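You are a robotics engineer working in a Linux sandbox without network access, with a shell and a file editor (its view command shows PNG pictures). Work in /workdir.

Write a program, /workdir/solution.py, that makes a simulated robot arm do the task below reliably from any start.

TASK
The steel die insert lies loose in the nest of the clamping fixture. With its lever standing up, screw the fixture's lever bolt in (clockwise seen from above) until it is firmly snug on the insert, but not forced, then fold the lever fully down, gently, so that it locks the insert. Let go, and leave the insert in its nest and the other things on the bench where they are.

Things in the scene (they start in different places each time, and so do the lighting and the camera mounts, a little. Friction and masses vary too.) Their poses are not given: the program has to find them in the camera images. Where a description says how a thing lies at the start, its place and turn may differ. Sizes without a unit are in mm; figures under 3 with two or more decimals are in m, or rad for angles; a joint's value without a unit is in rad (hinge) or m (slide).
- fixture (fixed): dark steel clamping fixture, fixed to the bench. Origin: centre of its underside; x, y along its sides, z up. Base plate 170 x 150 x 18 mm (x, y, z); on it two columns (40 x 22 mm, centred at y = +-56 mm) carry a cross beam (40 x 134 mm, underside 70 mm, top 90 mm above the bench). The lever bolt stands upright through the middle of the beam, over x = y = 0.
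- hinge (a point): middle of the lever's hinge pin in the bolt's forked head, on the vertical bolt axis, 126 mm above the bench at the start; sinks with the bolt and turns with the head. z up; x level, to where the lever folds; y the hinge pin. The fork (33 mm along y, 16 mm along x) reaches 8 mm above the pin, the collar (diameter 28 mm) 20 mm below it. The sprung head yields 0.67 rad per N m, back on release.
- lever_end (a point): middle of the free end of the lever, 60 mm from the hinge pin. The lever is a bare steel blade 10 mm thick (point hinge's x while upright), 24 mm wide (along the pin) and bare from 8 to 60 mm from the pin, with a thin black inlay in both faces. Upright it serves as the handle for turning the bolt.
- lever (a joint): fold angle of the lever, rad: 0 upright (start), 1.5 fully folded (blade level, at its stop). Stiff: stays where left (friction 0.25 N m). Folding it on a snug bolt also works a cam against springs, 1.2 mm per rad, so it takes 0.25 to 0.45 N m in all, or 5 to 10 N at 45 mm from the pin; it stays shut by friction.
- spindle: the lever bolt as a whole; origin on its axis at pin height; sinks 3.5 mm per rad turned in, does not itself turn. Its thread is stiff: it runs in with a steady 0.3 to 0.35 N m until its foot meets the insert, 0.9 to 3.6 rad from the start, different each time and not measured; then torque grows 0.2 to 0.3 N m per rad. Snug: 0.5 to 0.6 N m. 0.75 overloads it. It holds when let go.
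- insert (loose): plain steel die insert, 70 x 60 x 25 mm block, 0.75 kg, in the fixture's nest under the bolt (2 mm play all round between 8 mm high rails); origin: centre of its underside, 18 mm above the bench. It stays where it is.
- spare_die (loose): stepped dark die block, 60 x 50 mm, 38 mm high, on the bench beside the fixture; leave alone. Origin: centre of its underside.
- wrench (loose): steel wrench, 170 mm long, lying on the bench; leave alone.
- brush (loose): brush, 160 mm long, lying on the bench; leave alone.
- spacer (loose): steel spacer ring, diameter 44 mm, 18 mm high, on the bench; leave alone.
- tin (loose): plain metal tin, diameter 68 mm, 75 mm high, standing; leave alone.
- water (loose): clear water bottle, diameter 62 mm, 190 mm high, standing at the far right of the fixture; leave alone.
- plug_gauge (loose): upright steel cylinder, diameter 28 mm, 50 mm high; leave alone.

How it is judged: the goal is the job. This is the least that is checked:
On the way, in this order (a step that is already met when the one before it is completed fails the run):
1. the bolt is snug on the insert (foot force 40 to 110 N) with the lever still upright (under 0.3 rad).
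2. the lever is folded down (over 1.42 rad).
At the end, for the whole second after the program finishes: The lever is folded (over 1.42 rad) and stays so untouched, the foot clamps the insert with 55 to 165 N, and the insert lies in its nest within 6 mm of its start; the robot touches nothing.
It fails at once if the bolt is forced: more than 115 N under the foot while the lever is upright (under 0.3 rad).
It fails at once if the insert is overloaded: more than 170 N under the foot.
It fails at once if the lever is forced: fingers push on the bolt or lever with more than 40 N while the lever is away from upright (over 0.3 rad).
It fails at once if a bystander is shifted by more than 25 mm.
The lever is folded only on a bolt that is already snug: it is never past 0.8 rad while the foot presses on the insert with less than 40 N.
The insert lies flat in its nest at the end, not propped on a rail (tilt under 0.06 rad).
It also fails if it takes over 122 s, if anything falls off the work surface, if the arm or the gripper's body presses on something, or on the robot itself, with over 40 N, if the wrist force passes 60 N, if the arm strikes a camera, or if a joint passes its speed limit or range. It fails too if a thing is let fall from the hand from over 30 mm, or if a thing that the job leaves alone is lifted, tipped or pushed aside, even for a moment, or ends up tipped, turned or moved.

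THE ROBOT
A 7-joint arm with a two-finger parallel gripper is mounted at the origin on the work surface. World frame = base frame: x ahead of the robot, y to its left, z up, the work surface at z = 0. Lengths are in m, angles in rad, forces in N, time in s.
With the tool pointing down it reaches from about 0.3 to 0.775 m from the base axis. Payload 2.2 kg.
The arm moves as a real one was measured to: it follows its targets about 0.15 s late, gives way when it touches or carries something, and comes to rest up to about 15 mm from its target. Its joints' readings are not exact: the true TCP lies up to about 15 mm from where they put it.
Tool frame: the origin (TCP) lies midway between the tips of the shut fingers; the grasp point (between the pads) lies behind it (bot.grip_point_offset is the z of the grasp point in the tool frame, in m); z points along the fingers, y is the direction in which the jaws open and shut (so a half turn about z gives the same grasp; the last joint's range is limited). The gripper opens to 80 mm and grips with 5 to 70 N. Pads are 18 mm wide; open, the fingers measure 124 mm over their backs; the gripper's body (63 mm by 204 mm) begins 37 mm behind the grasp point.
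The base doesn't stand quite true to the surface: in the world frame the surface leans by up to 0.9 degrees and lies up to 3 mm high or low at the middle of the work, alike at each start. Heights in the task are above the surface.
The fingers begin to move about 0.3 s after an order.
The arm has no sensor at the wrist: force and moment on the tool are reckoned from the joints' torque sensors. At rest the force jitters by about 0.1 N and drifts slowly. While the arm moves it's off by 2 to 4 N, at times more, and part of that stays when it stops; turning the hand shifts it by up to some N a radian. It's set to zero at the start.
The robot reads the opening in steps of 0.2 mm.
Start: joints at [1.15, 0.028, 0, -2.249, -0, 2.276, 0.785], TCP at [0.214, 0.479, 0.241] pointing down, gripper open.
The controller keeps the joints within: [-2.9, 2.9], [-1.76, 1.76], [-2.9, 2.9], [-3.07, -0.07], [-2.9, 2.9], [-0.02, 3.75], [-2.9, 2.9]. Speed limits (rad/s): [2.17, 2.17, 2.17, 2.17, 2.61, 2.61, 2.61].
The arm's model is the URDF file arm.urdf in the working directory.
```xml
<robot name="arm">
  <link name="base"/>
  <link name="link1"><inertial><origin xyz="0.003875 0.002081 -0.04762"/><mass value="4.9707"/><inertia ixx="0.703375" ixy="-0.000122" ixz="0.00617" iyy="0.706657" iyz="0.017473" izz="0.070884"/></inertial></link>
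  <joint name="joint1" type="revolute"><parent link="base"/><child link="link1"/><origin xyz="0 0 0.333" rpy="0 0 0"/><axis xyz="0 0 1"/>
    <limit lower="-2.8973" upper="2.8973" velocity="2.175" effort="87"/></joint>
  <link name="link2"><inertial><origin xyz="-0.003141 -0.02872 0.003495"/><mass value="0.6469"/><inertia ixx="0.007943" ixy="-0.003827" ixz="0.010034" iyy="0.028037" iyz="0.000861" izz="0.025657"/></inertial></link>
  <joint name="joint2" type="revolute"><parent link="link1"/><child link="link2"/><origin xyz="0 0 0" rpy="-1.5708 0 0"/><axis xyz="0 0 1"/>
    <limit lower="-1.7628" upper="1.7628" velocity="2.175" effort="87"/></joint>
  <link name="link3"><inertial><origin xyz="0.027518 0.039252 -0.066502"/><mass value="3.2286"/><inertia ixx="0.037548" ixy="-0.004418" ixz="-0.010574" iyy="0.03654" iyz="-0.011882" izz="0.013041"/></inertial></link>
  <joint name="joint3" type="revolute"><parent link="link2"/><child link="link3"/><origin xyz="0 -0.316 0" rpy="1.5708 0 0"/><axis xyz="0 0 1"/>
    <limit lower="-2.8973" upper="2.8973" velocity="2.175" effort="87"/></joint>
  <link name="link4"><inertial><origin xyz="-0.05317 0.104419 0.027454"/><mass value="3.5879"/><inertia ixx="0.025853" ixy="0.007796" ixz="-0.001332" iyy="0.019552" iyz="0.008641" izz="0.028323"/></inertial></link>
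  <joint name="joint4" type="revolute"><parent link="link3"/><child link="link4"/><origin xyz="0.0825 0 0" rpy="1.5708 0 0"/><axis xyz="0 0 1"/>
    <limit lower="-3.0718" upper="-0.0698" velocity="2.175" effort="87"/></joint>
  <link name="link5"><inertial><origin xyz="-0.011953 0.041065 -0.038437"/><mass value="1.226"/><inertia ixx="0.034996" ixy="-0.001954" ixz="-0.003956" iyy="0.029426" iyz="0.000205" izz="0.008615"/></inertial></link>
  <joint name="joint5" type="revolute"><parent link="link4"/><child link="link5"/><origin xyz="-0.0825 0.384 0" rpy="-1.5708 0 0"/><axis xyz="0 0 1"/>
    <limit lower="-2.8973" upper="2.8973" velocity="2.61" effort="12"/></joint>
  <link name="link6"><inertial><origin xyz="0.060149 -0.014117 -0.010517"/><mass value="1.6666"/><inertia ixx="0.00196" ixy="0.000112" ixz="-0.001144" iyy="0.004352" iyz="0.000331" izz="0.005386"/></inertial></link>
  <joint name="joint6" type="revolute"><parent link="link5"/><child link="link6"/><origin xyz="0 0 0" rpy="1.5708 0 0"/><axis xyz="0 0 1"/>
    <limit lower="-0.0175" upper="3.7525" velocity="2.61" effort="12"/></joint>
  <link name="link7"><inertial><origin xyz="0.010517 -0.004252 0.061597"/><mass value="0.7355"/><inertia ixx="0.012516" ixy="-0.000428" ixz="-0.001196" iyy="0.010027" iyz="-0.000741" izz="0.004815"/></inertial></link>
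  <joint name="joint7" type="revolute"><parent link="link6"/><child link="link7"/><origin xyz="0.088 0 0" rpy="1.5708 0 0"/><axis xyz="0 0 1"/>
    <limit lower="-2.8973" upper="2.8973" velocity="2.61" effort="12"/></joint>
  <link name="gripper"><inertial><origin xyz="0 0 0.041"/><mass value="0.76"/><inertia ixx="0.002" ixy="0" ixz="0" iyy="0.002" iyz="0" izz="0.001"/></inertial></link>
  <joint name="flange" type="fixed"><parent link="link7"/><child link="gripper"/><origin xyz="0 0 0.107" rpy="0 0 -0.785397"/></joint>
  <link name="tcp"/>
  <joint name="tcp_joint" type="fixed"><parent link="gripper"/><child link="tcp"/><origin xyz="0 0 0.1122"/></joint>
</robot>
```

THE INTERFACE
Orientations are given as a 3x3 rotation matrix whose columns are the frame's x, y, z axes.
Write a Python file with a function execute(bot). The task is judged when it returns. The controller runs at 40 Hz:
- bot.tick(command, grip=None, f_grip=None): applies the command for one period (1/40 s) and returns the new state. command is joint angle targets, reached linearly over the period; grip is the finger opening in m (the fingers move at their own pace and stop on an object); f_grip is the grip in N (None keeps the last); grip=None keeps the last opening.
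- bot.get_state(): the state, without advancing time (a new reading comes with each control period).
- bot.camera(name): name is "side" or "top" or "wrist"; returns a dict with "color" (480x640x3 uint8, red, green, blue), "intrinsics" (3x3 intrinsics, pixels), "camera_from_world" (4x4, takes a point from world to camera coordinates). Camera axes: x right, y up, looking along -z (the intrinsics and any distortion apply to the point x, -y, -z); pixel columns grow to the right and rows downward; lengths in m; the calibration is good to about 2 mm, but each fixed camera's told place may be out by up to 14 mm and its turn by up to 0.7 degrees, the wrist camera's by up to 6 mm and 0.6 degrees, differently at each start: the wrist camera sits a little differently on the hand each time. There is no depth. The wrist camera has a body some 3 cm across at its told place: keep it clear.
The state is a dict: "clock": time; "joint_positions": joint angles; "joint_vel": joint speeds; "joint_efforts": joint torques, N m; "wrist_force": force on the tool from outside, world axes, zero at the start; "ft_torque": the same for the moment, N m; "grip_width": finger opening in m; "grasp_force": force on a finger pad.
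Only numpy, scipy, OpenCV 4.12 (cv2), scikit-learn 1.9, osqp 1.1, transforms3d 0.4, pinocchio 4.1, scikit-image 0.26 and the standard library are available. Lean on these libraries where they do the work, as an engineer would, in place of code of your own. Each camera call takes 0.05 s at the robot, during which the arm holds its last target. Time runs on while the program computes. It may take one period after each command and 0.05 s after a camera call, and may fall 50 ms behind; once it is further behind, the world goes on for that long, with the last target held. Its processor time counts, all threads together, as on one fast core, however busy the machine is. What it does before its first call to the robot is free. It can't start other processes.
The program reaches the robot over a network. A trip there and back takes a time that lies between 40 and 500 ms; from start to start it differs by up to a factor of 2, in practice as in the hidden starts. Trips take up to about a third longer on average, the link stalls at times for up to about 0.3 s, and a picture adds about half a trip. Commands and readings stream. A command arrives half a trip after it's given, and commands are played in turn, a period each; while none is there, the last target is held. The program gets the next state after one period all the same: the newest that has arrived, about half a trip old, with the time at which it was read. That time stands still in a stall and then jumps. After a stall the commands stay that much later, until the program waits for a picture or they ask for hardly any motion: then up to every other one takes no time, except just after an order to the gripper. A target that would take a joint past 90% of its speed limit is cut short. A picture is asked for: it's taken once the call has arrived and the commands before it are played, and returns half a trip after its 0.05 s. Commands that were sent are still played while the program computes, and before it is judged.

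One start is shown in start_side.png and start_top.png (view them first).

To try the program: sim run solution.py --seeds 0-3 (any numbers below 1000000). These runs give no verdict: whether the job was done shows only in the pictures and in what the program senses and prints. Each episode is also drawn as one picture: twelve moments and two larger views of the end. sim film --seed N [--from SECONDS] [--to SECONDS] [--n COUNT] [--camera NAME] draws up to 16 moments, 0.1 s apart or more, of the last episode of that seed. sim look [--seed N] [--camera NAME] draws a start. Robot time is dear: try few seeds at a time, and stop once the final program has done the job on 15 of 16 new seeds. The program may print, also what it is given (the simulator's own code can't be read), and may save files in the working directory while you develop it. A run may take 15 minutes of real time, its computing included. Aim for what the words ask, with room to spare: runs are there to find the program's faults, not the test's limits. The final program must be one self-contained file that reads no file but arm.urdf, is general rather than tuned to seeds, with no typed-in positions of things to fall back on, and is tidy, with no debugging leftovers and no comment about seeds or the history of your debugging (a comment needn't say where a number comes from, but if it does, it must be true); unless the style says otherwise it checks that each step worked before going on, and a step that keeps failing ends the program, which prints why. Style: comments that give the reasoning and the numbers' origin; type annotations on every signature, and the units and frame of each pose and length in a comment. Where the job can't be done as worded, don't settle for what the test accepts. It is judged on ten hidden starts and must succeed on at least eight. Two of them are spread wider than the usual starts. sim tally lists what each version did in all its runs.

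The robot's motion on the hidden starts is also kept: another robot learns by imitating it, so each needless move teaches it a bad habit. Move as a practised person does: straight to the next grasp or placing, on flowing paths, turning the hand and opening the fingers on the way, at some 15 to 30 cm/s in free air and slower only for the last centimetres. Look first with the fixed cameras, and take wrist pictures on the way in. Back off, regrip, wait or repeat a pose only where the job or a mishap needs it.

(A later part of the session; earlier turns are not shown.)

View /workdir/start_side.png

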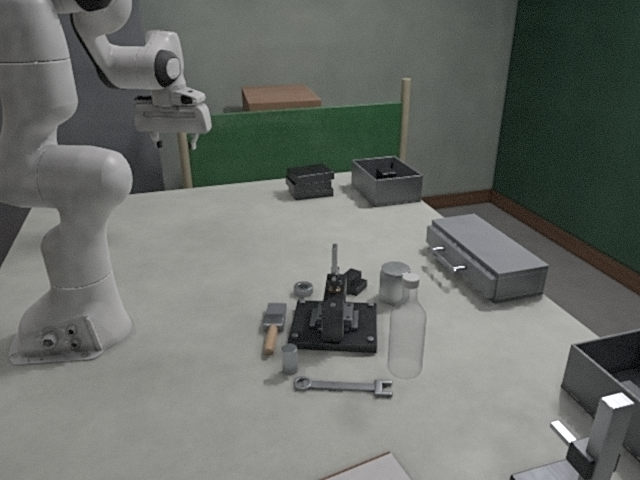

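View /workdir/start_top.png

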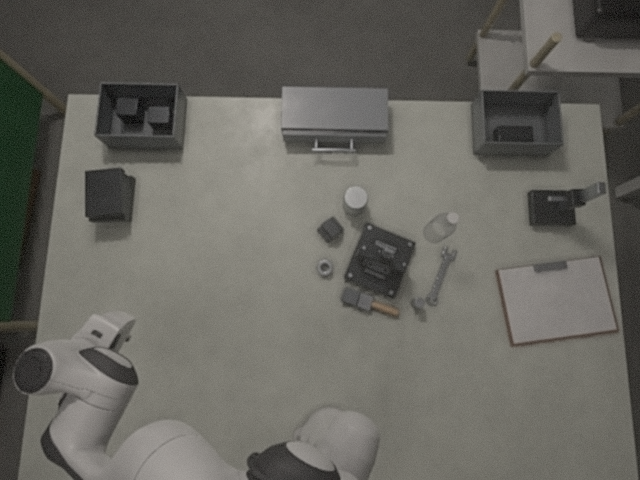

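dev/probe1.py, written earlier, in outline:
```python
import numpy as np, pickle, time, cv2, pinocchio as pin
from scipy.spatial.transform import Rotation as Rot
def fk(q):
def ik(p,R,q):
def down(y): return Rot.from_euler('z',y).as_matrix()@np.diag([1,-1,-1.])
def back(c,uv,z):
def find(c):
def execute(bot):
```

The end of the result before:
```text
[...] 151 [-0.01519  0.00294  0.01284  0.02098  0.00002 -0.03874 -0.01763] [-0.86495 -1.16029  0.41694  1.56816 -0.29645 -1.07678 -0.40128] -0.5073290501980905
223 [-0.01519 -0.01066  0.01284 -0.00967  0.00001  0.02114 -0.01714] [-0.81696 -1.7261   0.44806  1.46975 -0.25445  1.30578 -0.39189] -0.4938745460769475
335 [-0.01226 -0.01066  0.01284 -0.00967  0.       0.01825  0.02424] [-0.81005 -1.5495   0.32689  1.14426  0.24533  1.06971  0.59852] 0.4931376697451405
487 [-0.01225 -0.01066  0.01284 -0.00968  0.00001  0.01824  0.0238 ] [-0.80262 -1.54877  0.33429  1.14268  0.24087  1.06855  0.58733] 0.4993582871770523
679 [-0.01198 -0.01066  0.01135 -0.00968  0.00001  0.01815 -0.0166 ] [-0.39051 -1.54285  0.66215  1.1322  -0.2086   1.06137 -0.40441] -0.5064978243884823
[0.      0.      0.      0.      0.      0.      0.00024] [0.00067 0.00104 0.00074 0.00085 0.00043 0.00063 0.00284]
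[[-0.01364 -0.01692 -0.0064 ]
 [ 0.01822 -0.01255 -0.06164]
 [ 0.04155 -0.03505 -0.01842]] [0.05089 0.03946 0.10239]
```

```bash
cd /workdir; mkdir -p data/w data/s; for s in $(seq 0 39); do p=$(sim look --seed $s --camera wrist | awk '{print $2}'); cp $p data/w/$s.png; done; for s in $(seq 4 19); do p=$(sim look --seed $s --camera side | awk '{print $2}'); cp $p data/s/$s.png; done
python -c "
import cv2,numpy as np,pickle,glob
ims=[cv2.imread(f'data/w/{i}.png')[350:,140:] for i in range(40)]
cv2.imwrite('data/m.png',np.vstack([np.hstack(ims[i*4:i*4+4]) for i in range(10)]))
ims=[cv2.resize(cv2.imread(f'data/s/{i}.png')[170:400,190:440],None,fx=2,fy=2,interpolation=cv2.INTER_CUBIC) for i in range(4,20)]
cv2.imwrite('data/m3.png',np.vstack([np.hstack(ims[i*4:i*4+4]) for i in range(4)]))
d=pickle.load(open(sorted(glob.glob('data/p1*'))[1],'rb'))
cv2.imwrite('data/m2.png',np.vstack([cv2.resize(d['pics'][k][1]['color'][380:,180:,::-1],None,fx=4,fy=4,interpolation=cv2.INTER_CUBIC) for k in (2,3,5,7)]))
"
```

View /workdir/data/m.png

View /workdir/data/m2.png

View /workdir/data/m3.png

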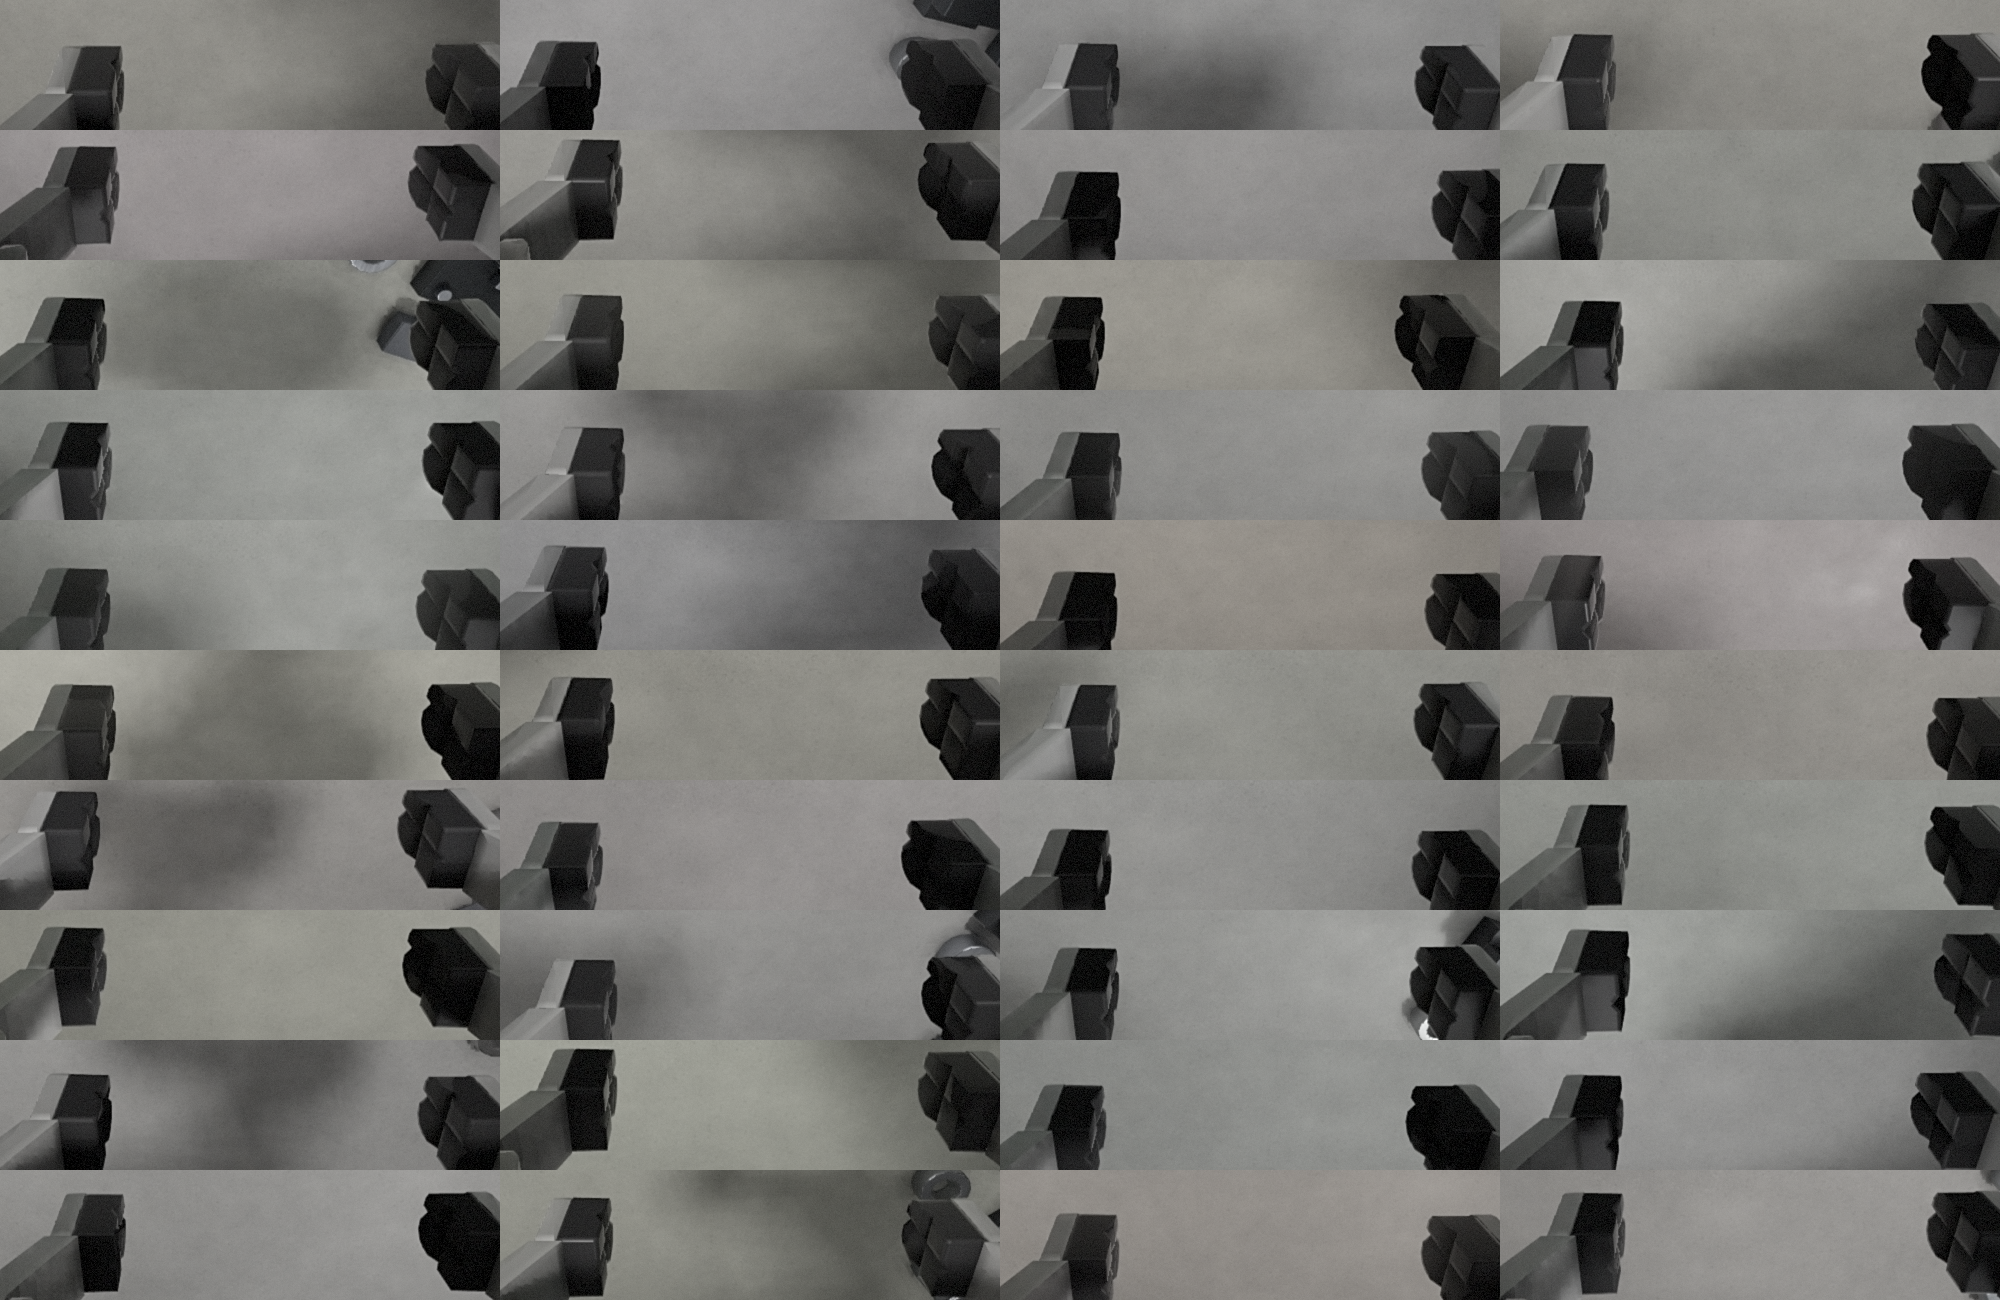

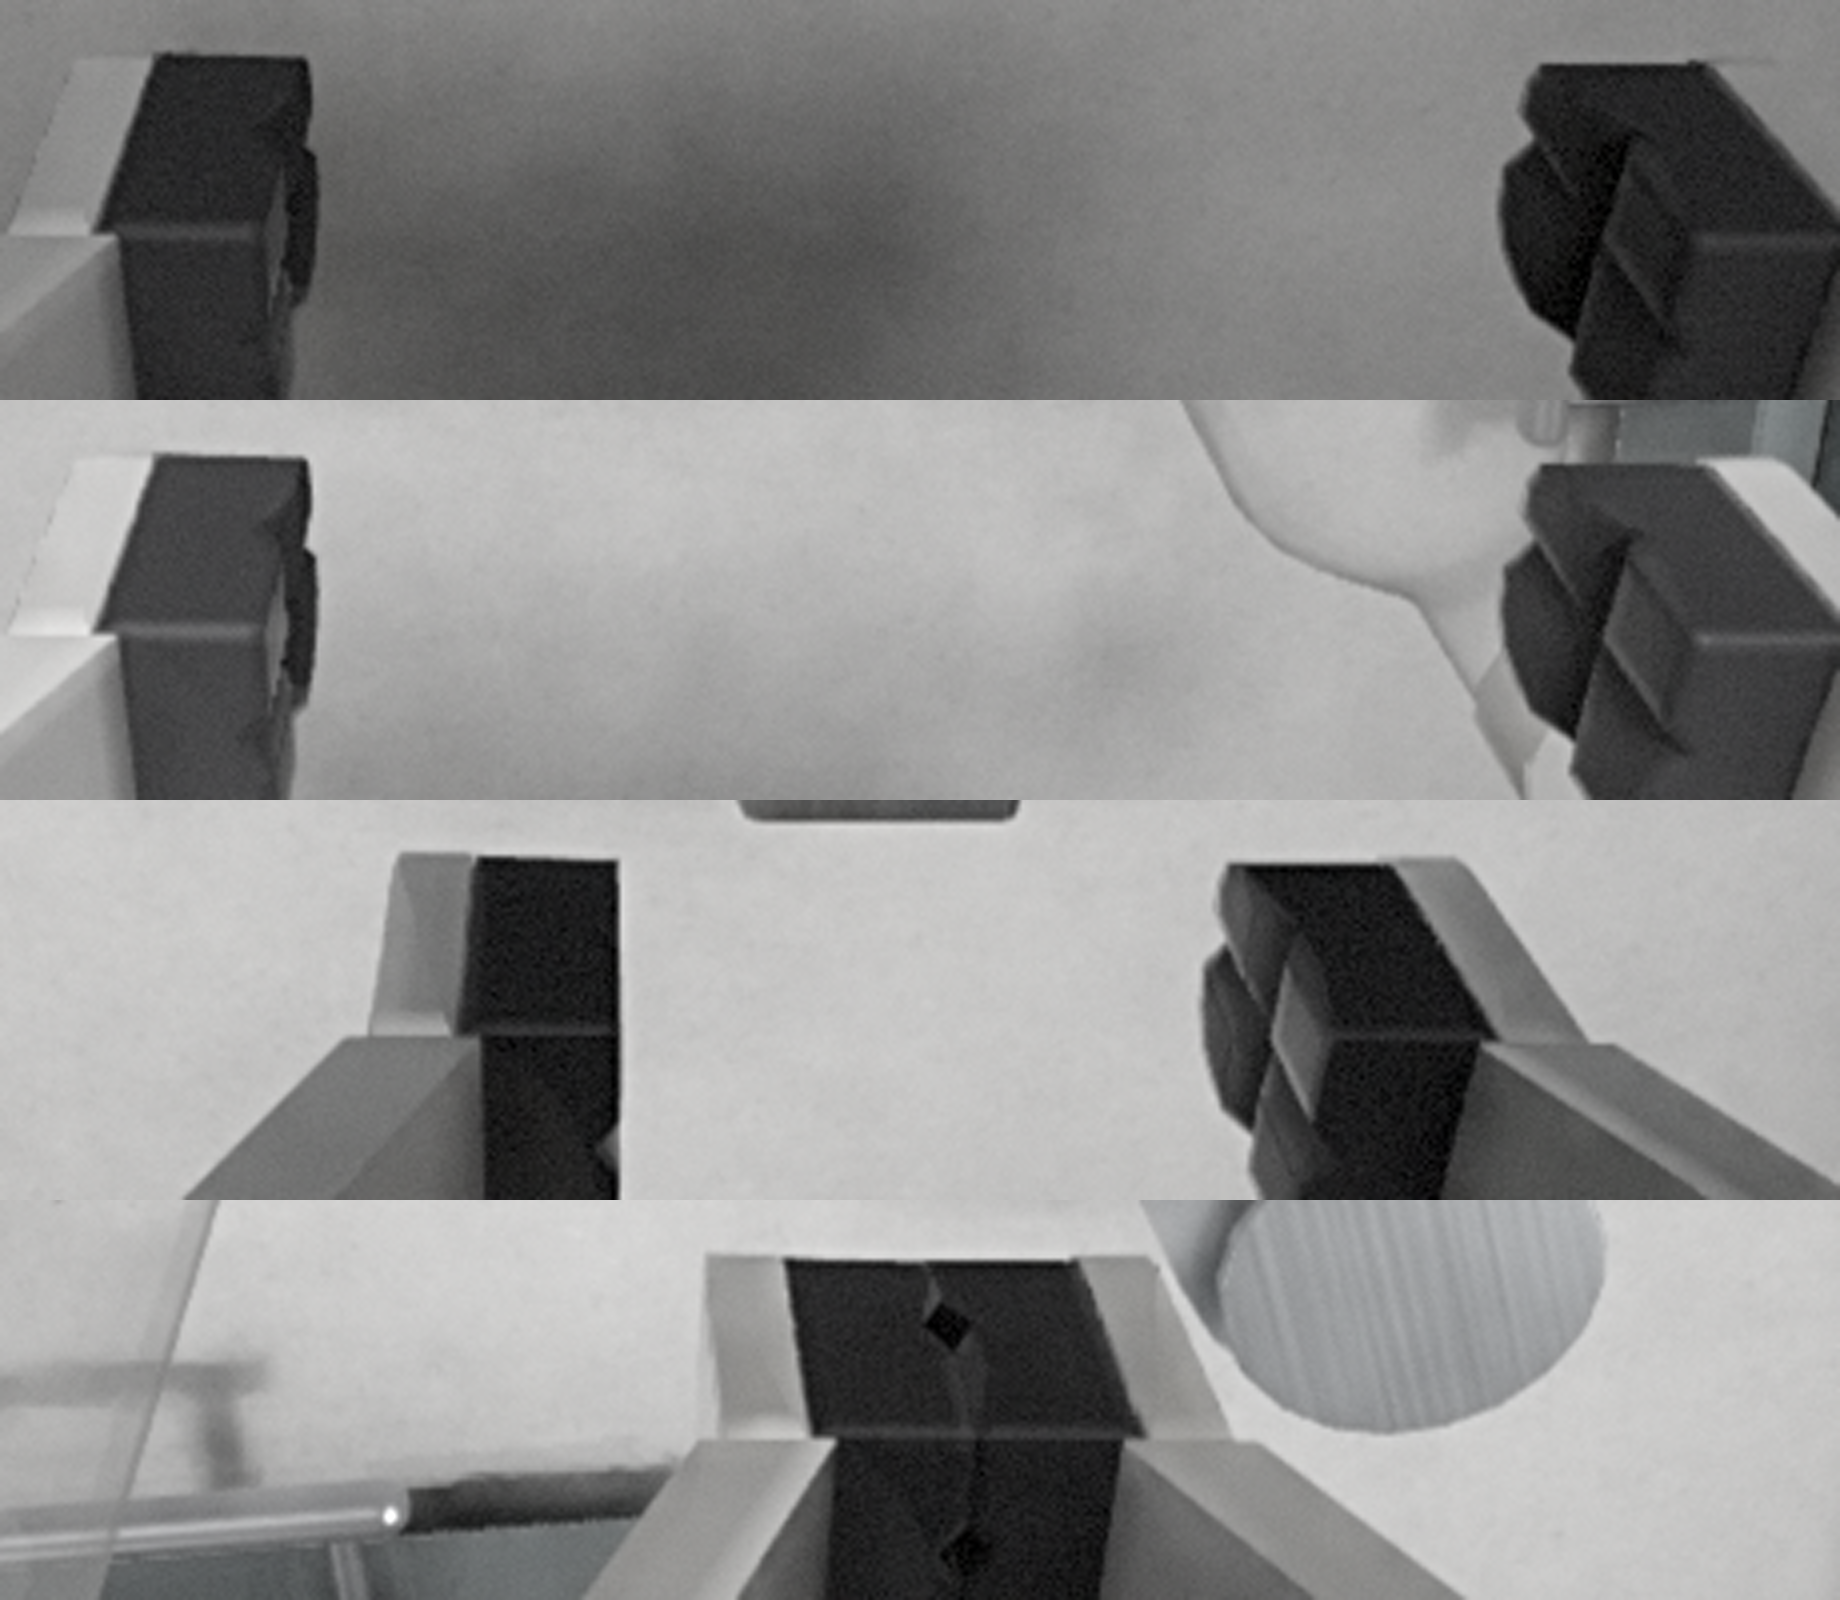

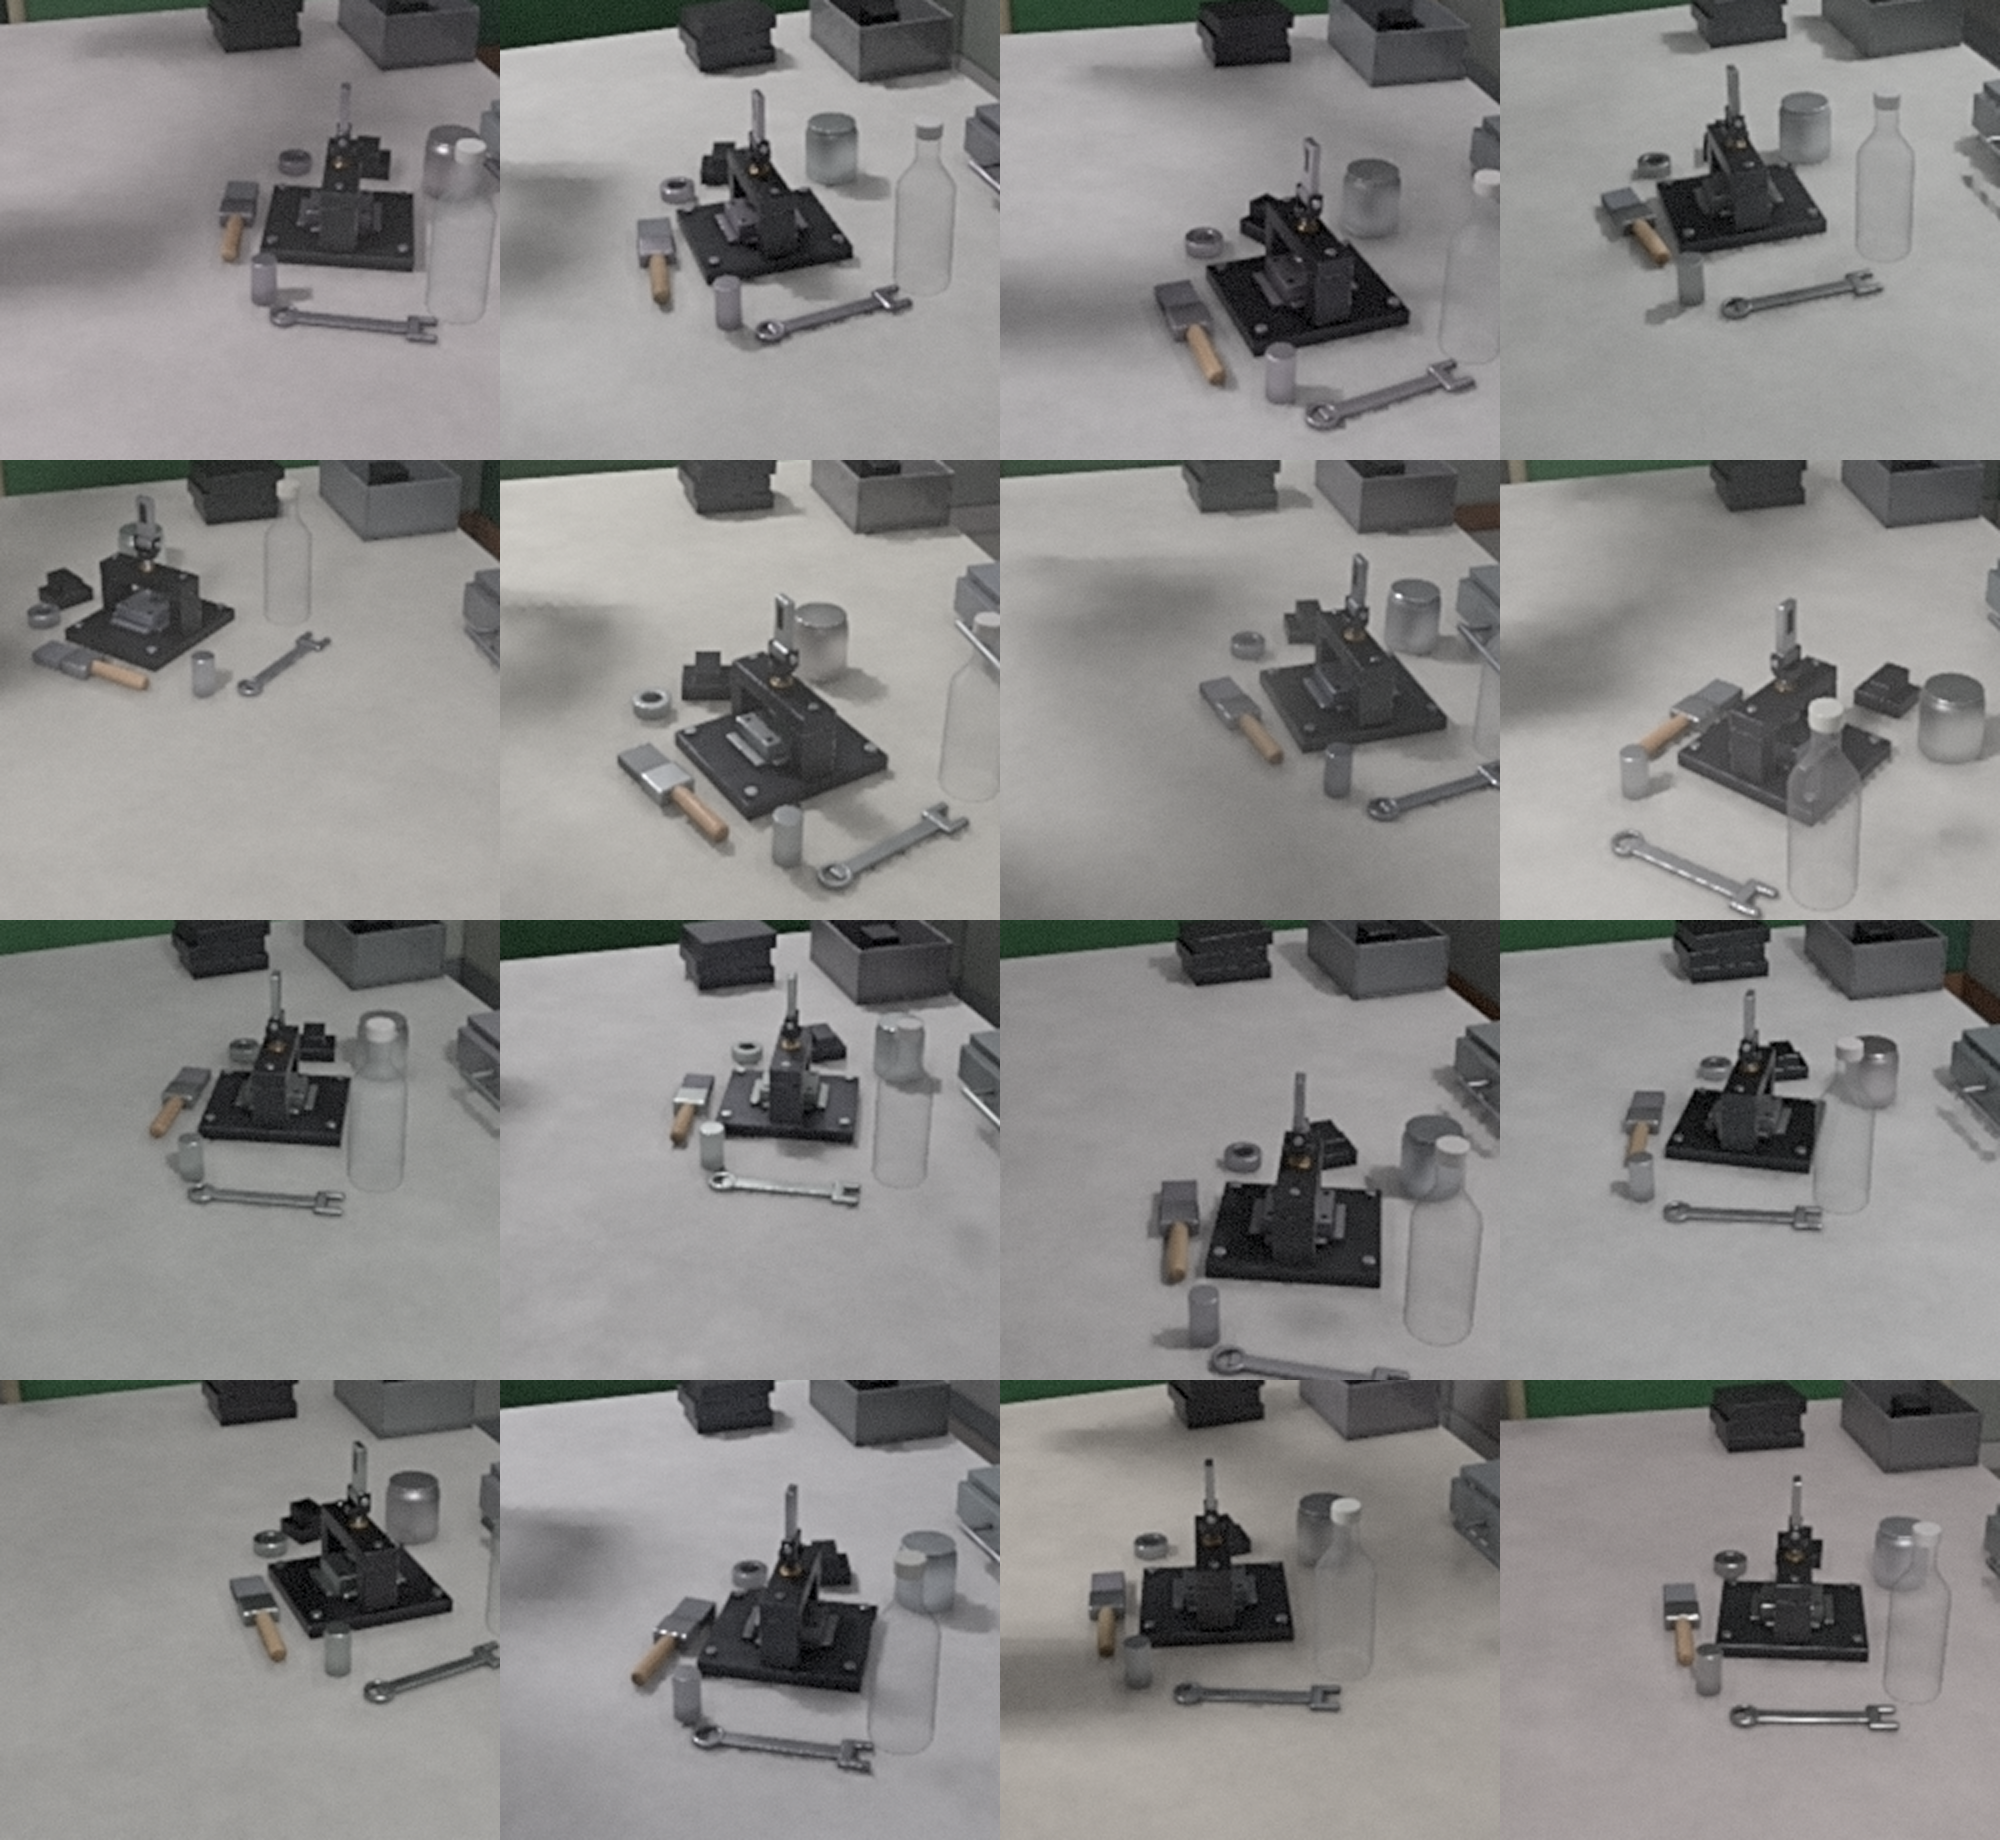

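```bash
cd /workdir; cat > dev/cal.py <<'E'
import sys;sys.path.insert(0,'dev')
from probe1 import *;import glob
from scipy.optimize import least_squares
from scipy.ndimage import map_coordinates
np.set_printoptions(precision=4,suppress=True,linewidth=200)
FL=np.diag([1,-1,-1,1.])
def H(x):
    T=np.eye(4);T[:3,:3]=Rot.from_rotvec(x[3:]).as_matrix();T[:3,3]=x[:3];return T
def proj(K,T,P):
    p=(P@T[:3,:3].T+T[:3,3])@K.T;return p[:,:2]/p[:,2:]
def logim(c): return np.log(cv2.cvtColor(c,cv2.COLOR_RGB2GRAY).astype(np.float32)+15)
def S(a=.072,b=.062,z=.022,c=.052,h=.094): return np.array([[a,b,z],[a,-b,z],[-a,b,z],[-a,-b,z],[0,c,h],[0,-c,h]])
def blobmap(g,r):
    inner=cv2.GaussianBlur(g,(0,0),r*.4); ring=cv2.GaussianBlur(g,(0,0),1.5)
    n=int(2*r*1.45+3)|1;k=np.zeros((n,n),np.uint8)
    for a in np.arange(12)*np.pi/6:k[int(round(n//2+1.45*r*np.sin(a))),int(round(n//2+1.45*r*np.cos(a)))]=1
    return inner-cv2.dilate(ring,k)
def centre(g,uv,r):
    a=np.arange(24)*np.pi/12;d=np.c_[np.cos(a),np.sin(a)];rr=np.arange(.5*r,1.5*r,.25)
    for it in range(2):
        P=uv+d[:,None]*rr[None,:,None];v=map_coordinates(g,[P[...,1],P[...,0]],order=1)
        e=uv+d*rr[np.argmin(np.gradient(v,axis=1),1)][:,None]
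        s=least_squares(lambda x:np.linalg.norm(e-x[:2],axis=1)-x[2],[*uv,r],loss='cauchy',f_scale=.5).x;uv=s[:2]
    return s
obs=[];vis=[]
for k,f in enumerate(sorted(glob.glob('data/p1_*'))):
    d=pickle.load(open(f,'rb'));_,x,y,yaw=d['b'];W=H([x,y,0,0,0,yaw])
    for n,c,s in d['pics'][2:]:
        Tc=FL@c['camera_from_world'];mount=np.linalg.inv(Tc@fk(s['joint_positions']))
        if n=='wrist' and c is d['pics'][2][1]: print(mount);continue
        K=c['intrinsics'];g=logim(c['color']);T=Tc@W
        uv=proj(K,T,S());z=(S()@T[:3,:3].T+T[:3,3])[:,2];r=K[0,0]*.0052/z
        maps=[blobmap(g,ri) for ri in r]
        acc=sum(cv2.getRectSubPix(cv2.dilate(np.clip(m,0,.4),np.ones((21,21))),(161,161),tuple(u)) for m,u in zip(maps,uv))
        sh=np.array(cv2.minMaxLoc(cv2.GaussianBlur(acc,(0,0),5))[3])-80
        pts=[];im=c['color'][...,::-1].copy()
        for m,u,ri in zip(maps,uv+sh,r):
            _,v,_,l=cv2.minMaxLoc(cv2.getRectSubPix(m,(45,45),tuple(u)));p=centre(cv2.GaussianBlur(g,(0,0),.8),u+l-22,ri);pts.append([*p,v,p[2]/ri*5.2])
        pts=np.array(pts)
        sol=least_squares(lambda x:(proj(K,T@H(x),S())-pts[:,:2]).ravel(),np.zeros(6),loss='cauchy')
        print(k,mount[:3,3],sol.x,np.abs(sol.fun).max().round(1),pts[:,3].round(2),pts[:,4].round(1))
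        obs.append(dict(k=k,K=K,T=T@H(sol.x),pts=pts,g=g,q=s['joint_positions'],Tc=Tc,W=W,im=im))
pickle.dump(obs,open('data/obs.pkl','wb'))
E
python dev/cal.py
```

```text
[[-0.001  -0.9297 -0.3684  0.0799]
 [ 1.     -0.001  -0.0001 -0.0206]
 [-0.0002 -0.3684  0.9297 -0.0922]
 [ 0.      0.      0.      1.    ]]
0 [ 0.0799 -0.0206 -0.0922] [ 0.0111 -0.0099  0.008   0.0524 -0.0056  0.0407] 17.7 [0.56 0.57 0.59 0.56 0.61 0.42] [6.1 5.8 6.  5.7 4.9 4.5]
0 [ 0.0799 -0.0206 -0.0922] [ 0.0108 -0.0101  0.0119 -0.0148 -0.0057  0.0374] 13.6 [0.65 0.68 0.62 0.64 0.58 0.07] [6.1 5.8 6.  5.7 4.9 4.3]
0 [ 0.0799 -0.0206 -0.0922] [ 0.0052 -0.0038  0.0106 -0.0025 -0.0006  0.0375] 10.5 [0.56 0.71 0.37 0.45 0.4  0.61] [6.4 6.2 5.6 5.7 4.6 4.7]
0 [ 0.0799 -0.0206 -0.0922] [ 0.0084  0.0002  0.0089 -0.0765 -0.0286  0.0347] 24.7 [0.58 0.66 0.45 0.47 0.18 0.51] [6.  6.3 5.6 5.9 4.4 4.9]
0 [ 0.0799 -0.0206 -0.0922] [ 0.0136 -0.0048  0.0113 -0.0038 -0.018   0.0405] 12.9 [0.51 0.41 0.6  0.65 0.6  0.55] [5.8 5.7 6.  5.9 4.6 4.5]
[[-0.001  -0.9297 -0.3684  0.0799]
 [ 1.     -0.001  -0.0001 -0.0206]
 [-0.0002 -0.3684  0.9297 -0.0922]
 [ 0.      0.      0.      1.    ]]
1 [ 0.0799 -0.0206 -0.0922] [-0.0032 -0.0111  0.0076 -0.0398 -0.0125  0.0246] 9.7 [ 0.69  0.61  0.67  0.55  0.73 -0.  ] [6.  5.9 6.  5.5 5.  5.4]
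1 [ 0.0799 -0.0206 -0.0922] [-0.0037 -0.012   0.005   0.0314 -0.0141  0.0295] 18.9 [0.81 0.64 0.7  0.58 0.73 0.16] [6.  5.7 6.  5.4 4.9 5.8]
1 [ 0.0799 -0.0206 -0.0922] [-0.013  -0.0087  0.0061  0.0193  0.0026  0.0104] 13.9 [0.68 0.68 0.4  0.45 0.67 0.48] [5.9 6.2 5.7 5.5 4.6 4.4]
1 [ 0.0799 -0.0206 -0.0922] [-0.0092 -0.0005  0.0062 -0.0765 -0.0077  0.0258] 23.6 [0.27 0.69 0.63 0.65 0.23 0.59] [5.4 6.1 5.7 6.  4.3 4.9]
1 [ 0.0799 -0.0206 -0.0922] [-0.0011 -0.0019  0.0083 -0.0298 -0.0153  0.0234] 14.0 [0.71 0.5  0.55 0.67 0.5  0.57] [5.6 5.8 6.1 6.2 4.7 4.8]
[[-0.001  -0.9297 -0.3684  0.0799]
 [ 1.     -0.001  -0.0001 -0.0206]
 [-0.0002 -0.3684  0.9297 -0.0922]
 [ 0.      0.      0.      1.    ]]
2 [ 0.0799 -0.0206 -0.0922] [-0.0067 -0.0342  0.0066  0.0371  0.0009  0.0393] 14.9 [0.4  0.35 0.42 0.49 0.43 0.09] [5.6 5.4 5.7 5.3 4.6 5.9]
2 [ 0.0799 -0.0206 -0.0922] [-0.0061 -0.0326  0.0073  0.0377  0.0031  0.0385] 19.3 [0.39 0.38 0.45 0.54 0.41 0.14] [5.6 5.3 5.6 5.3 4.5 5.1]
2 [ 0.0799 -0.0206 -0.0922] [-0.0062 -0.0263  0.0077  0.0292  0.0097  0.0338] 16.8 [0.45 0.43 0.38 0.1  0.42 0.32] [5.8 5.9 5.6 3.  4.5 4.4]
2 [ 0.0799 -0.0206 -0.0922] [ 0.0021 -0.0247  0.0052 -0.1034 -0.0317  0.0243] 22.8 [ 0.43  0.46  0.31  0.33  0.29 -0.01] [5.7 6.4 5.6 6.3 4.4 5.2]
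2 [ 0.0799 -0.0206 -0.0922] [ 0.001  -0.0309  0.0088 -0.0384 -0.0036  0.0349] 14.2 [0.36 0.38 0.39 0.42 0.4  0.47] [5.5 5.7 6.  5.9 4.6 4.6]
```

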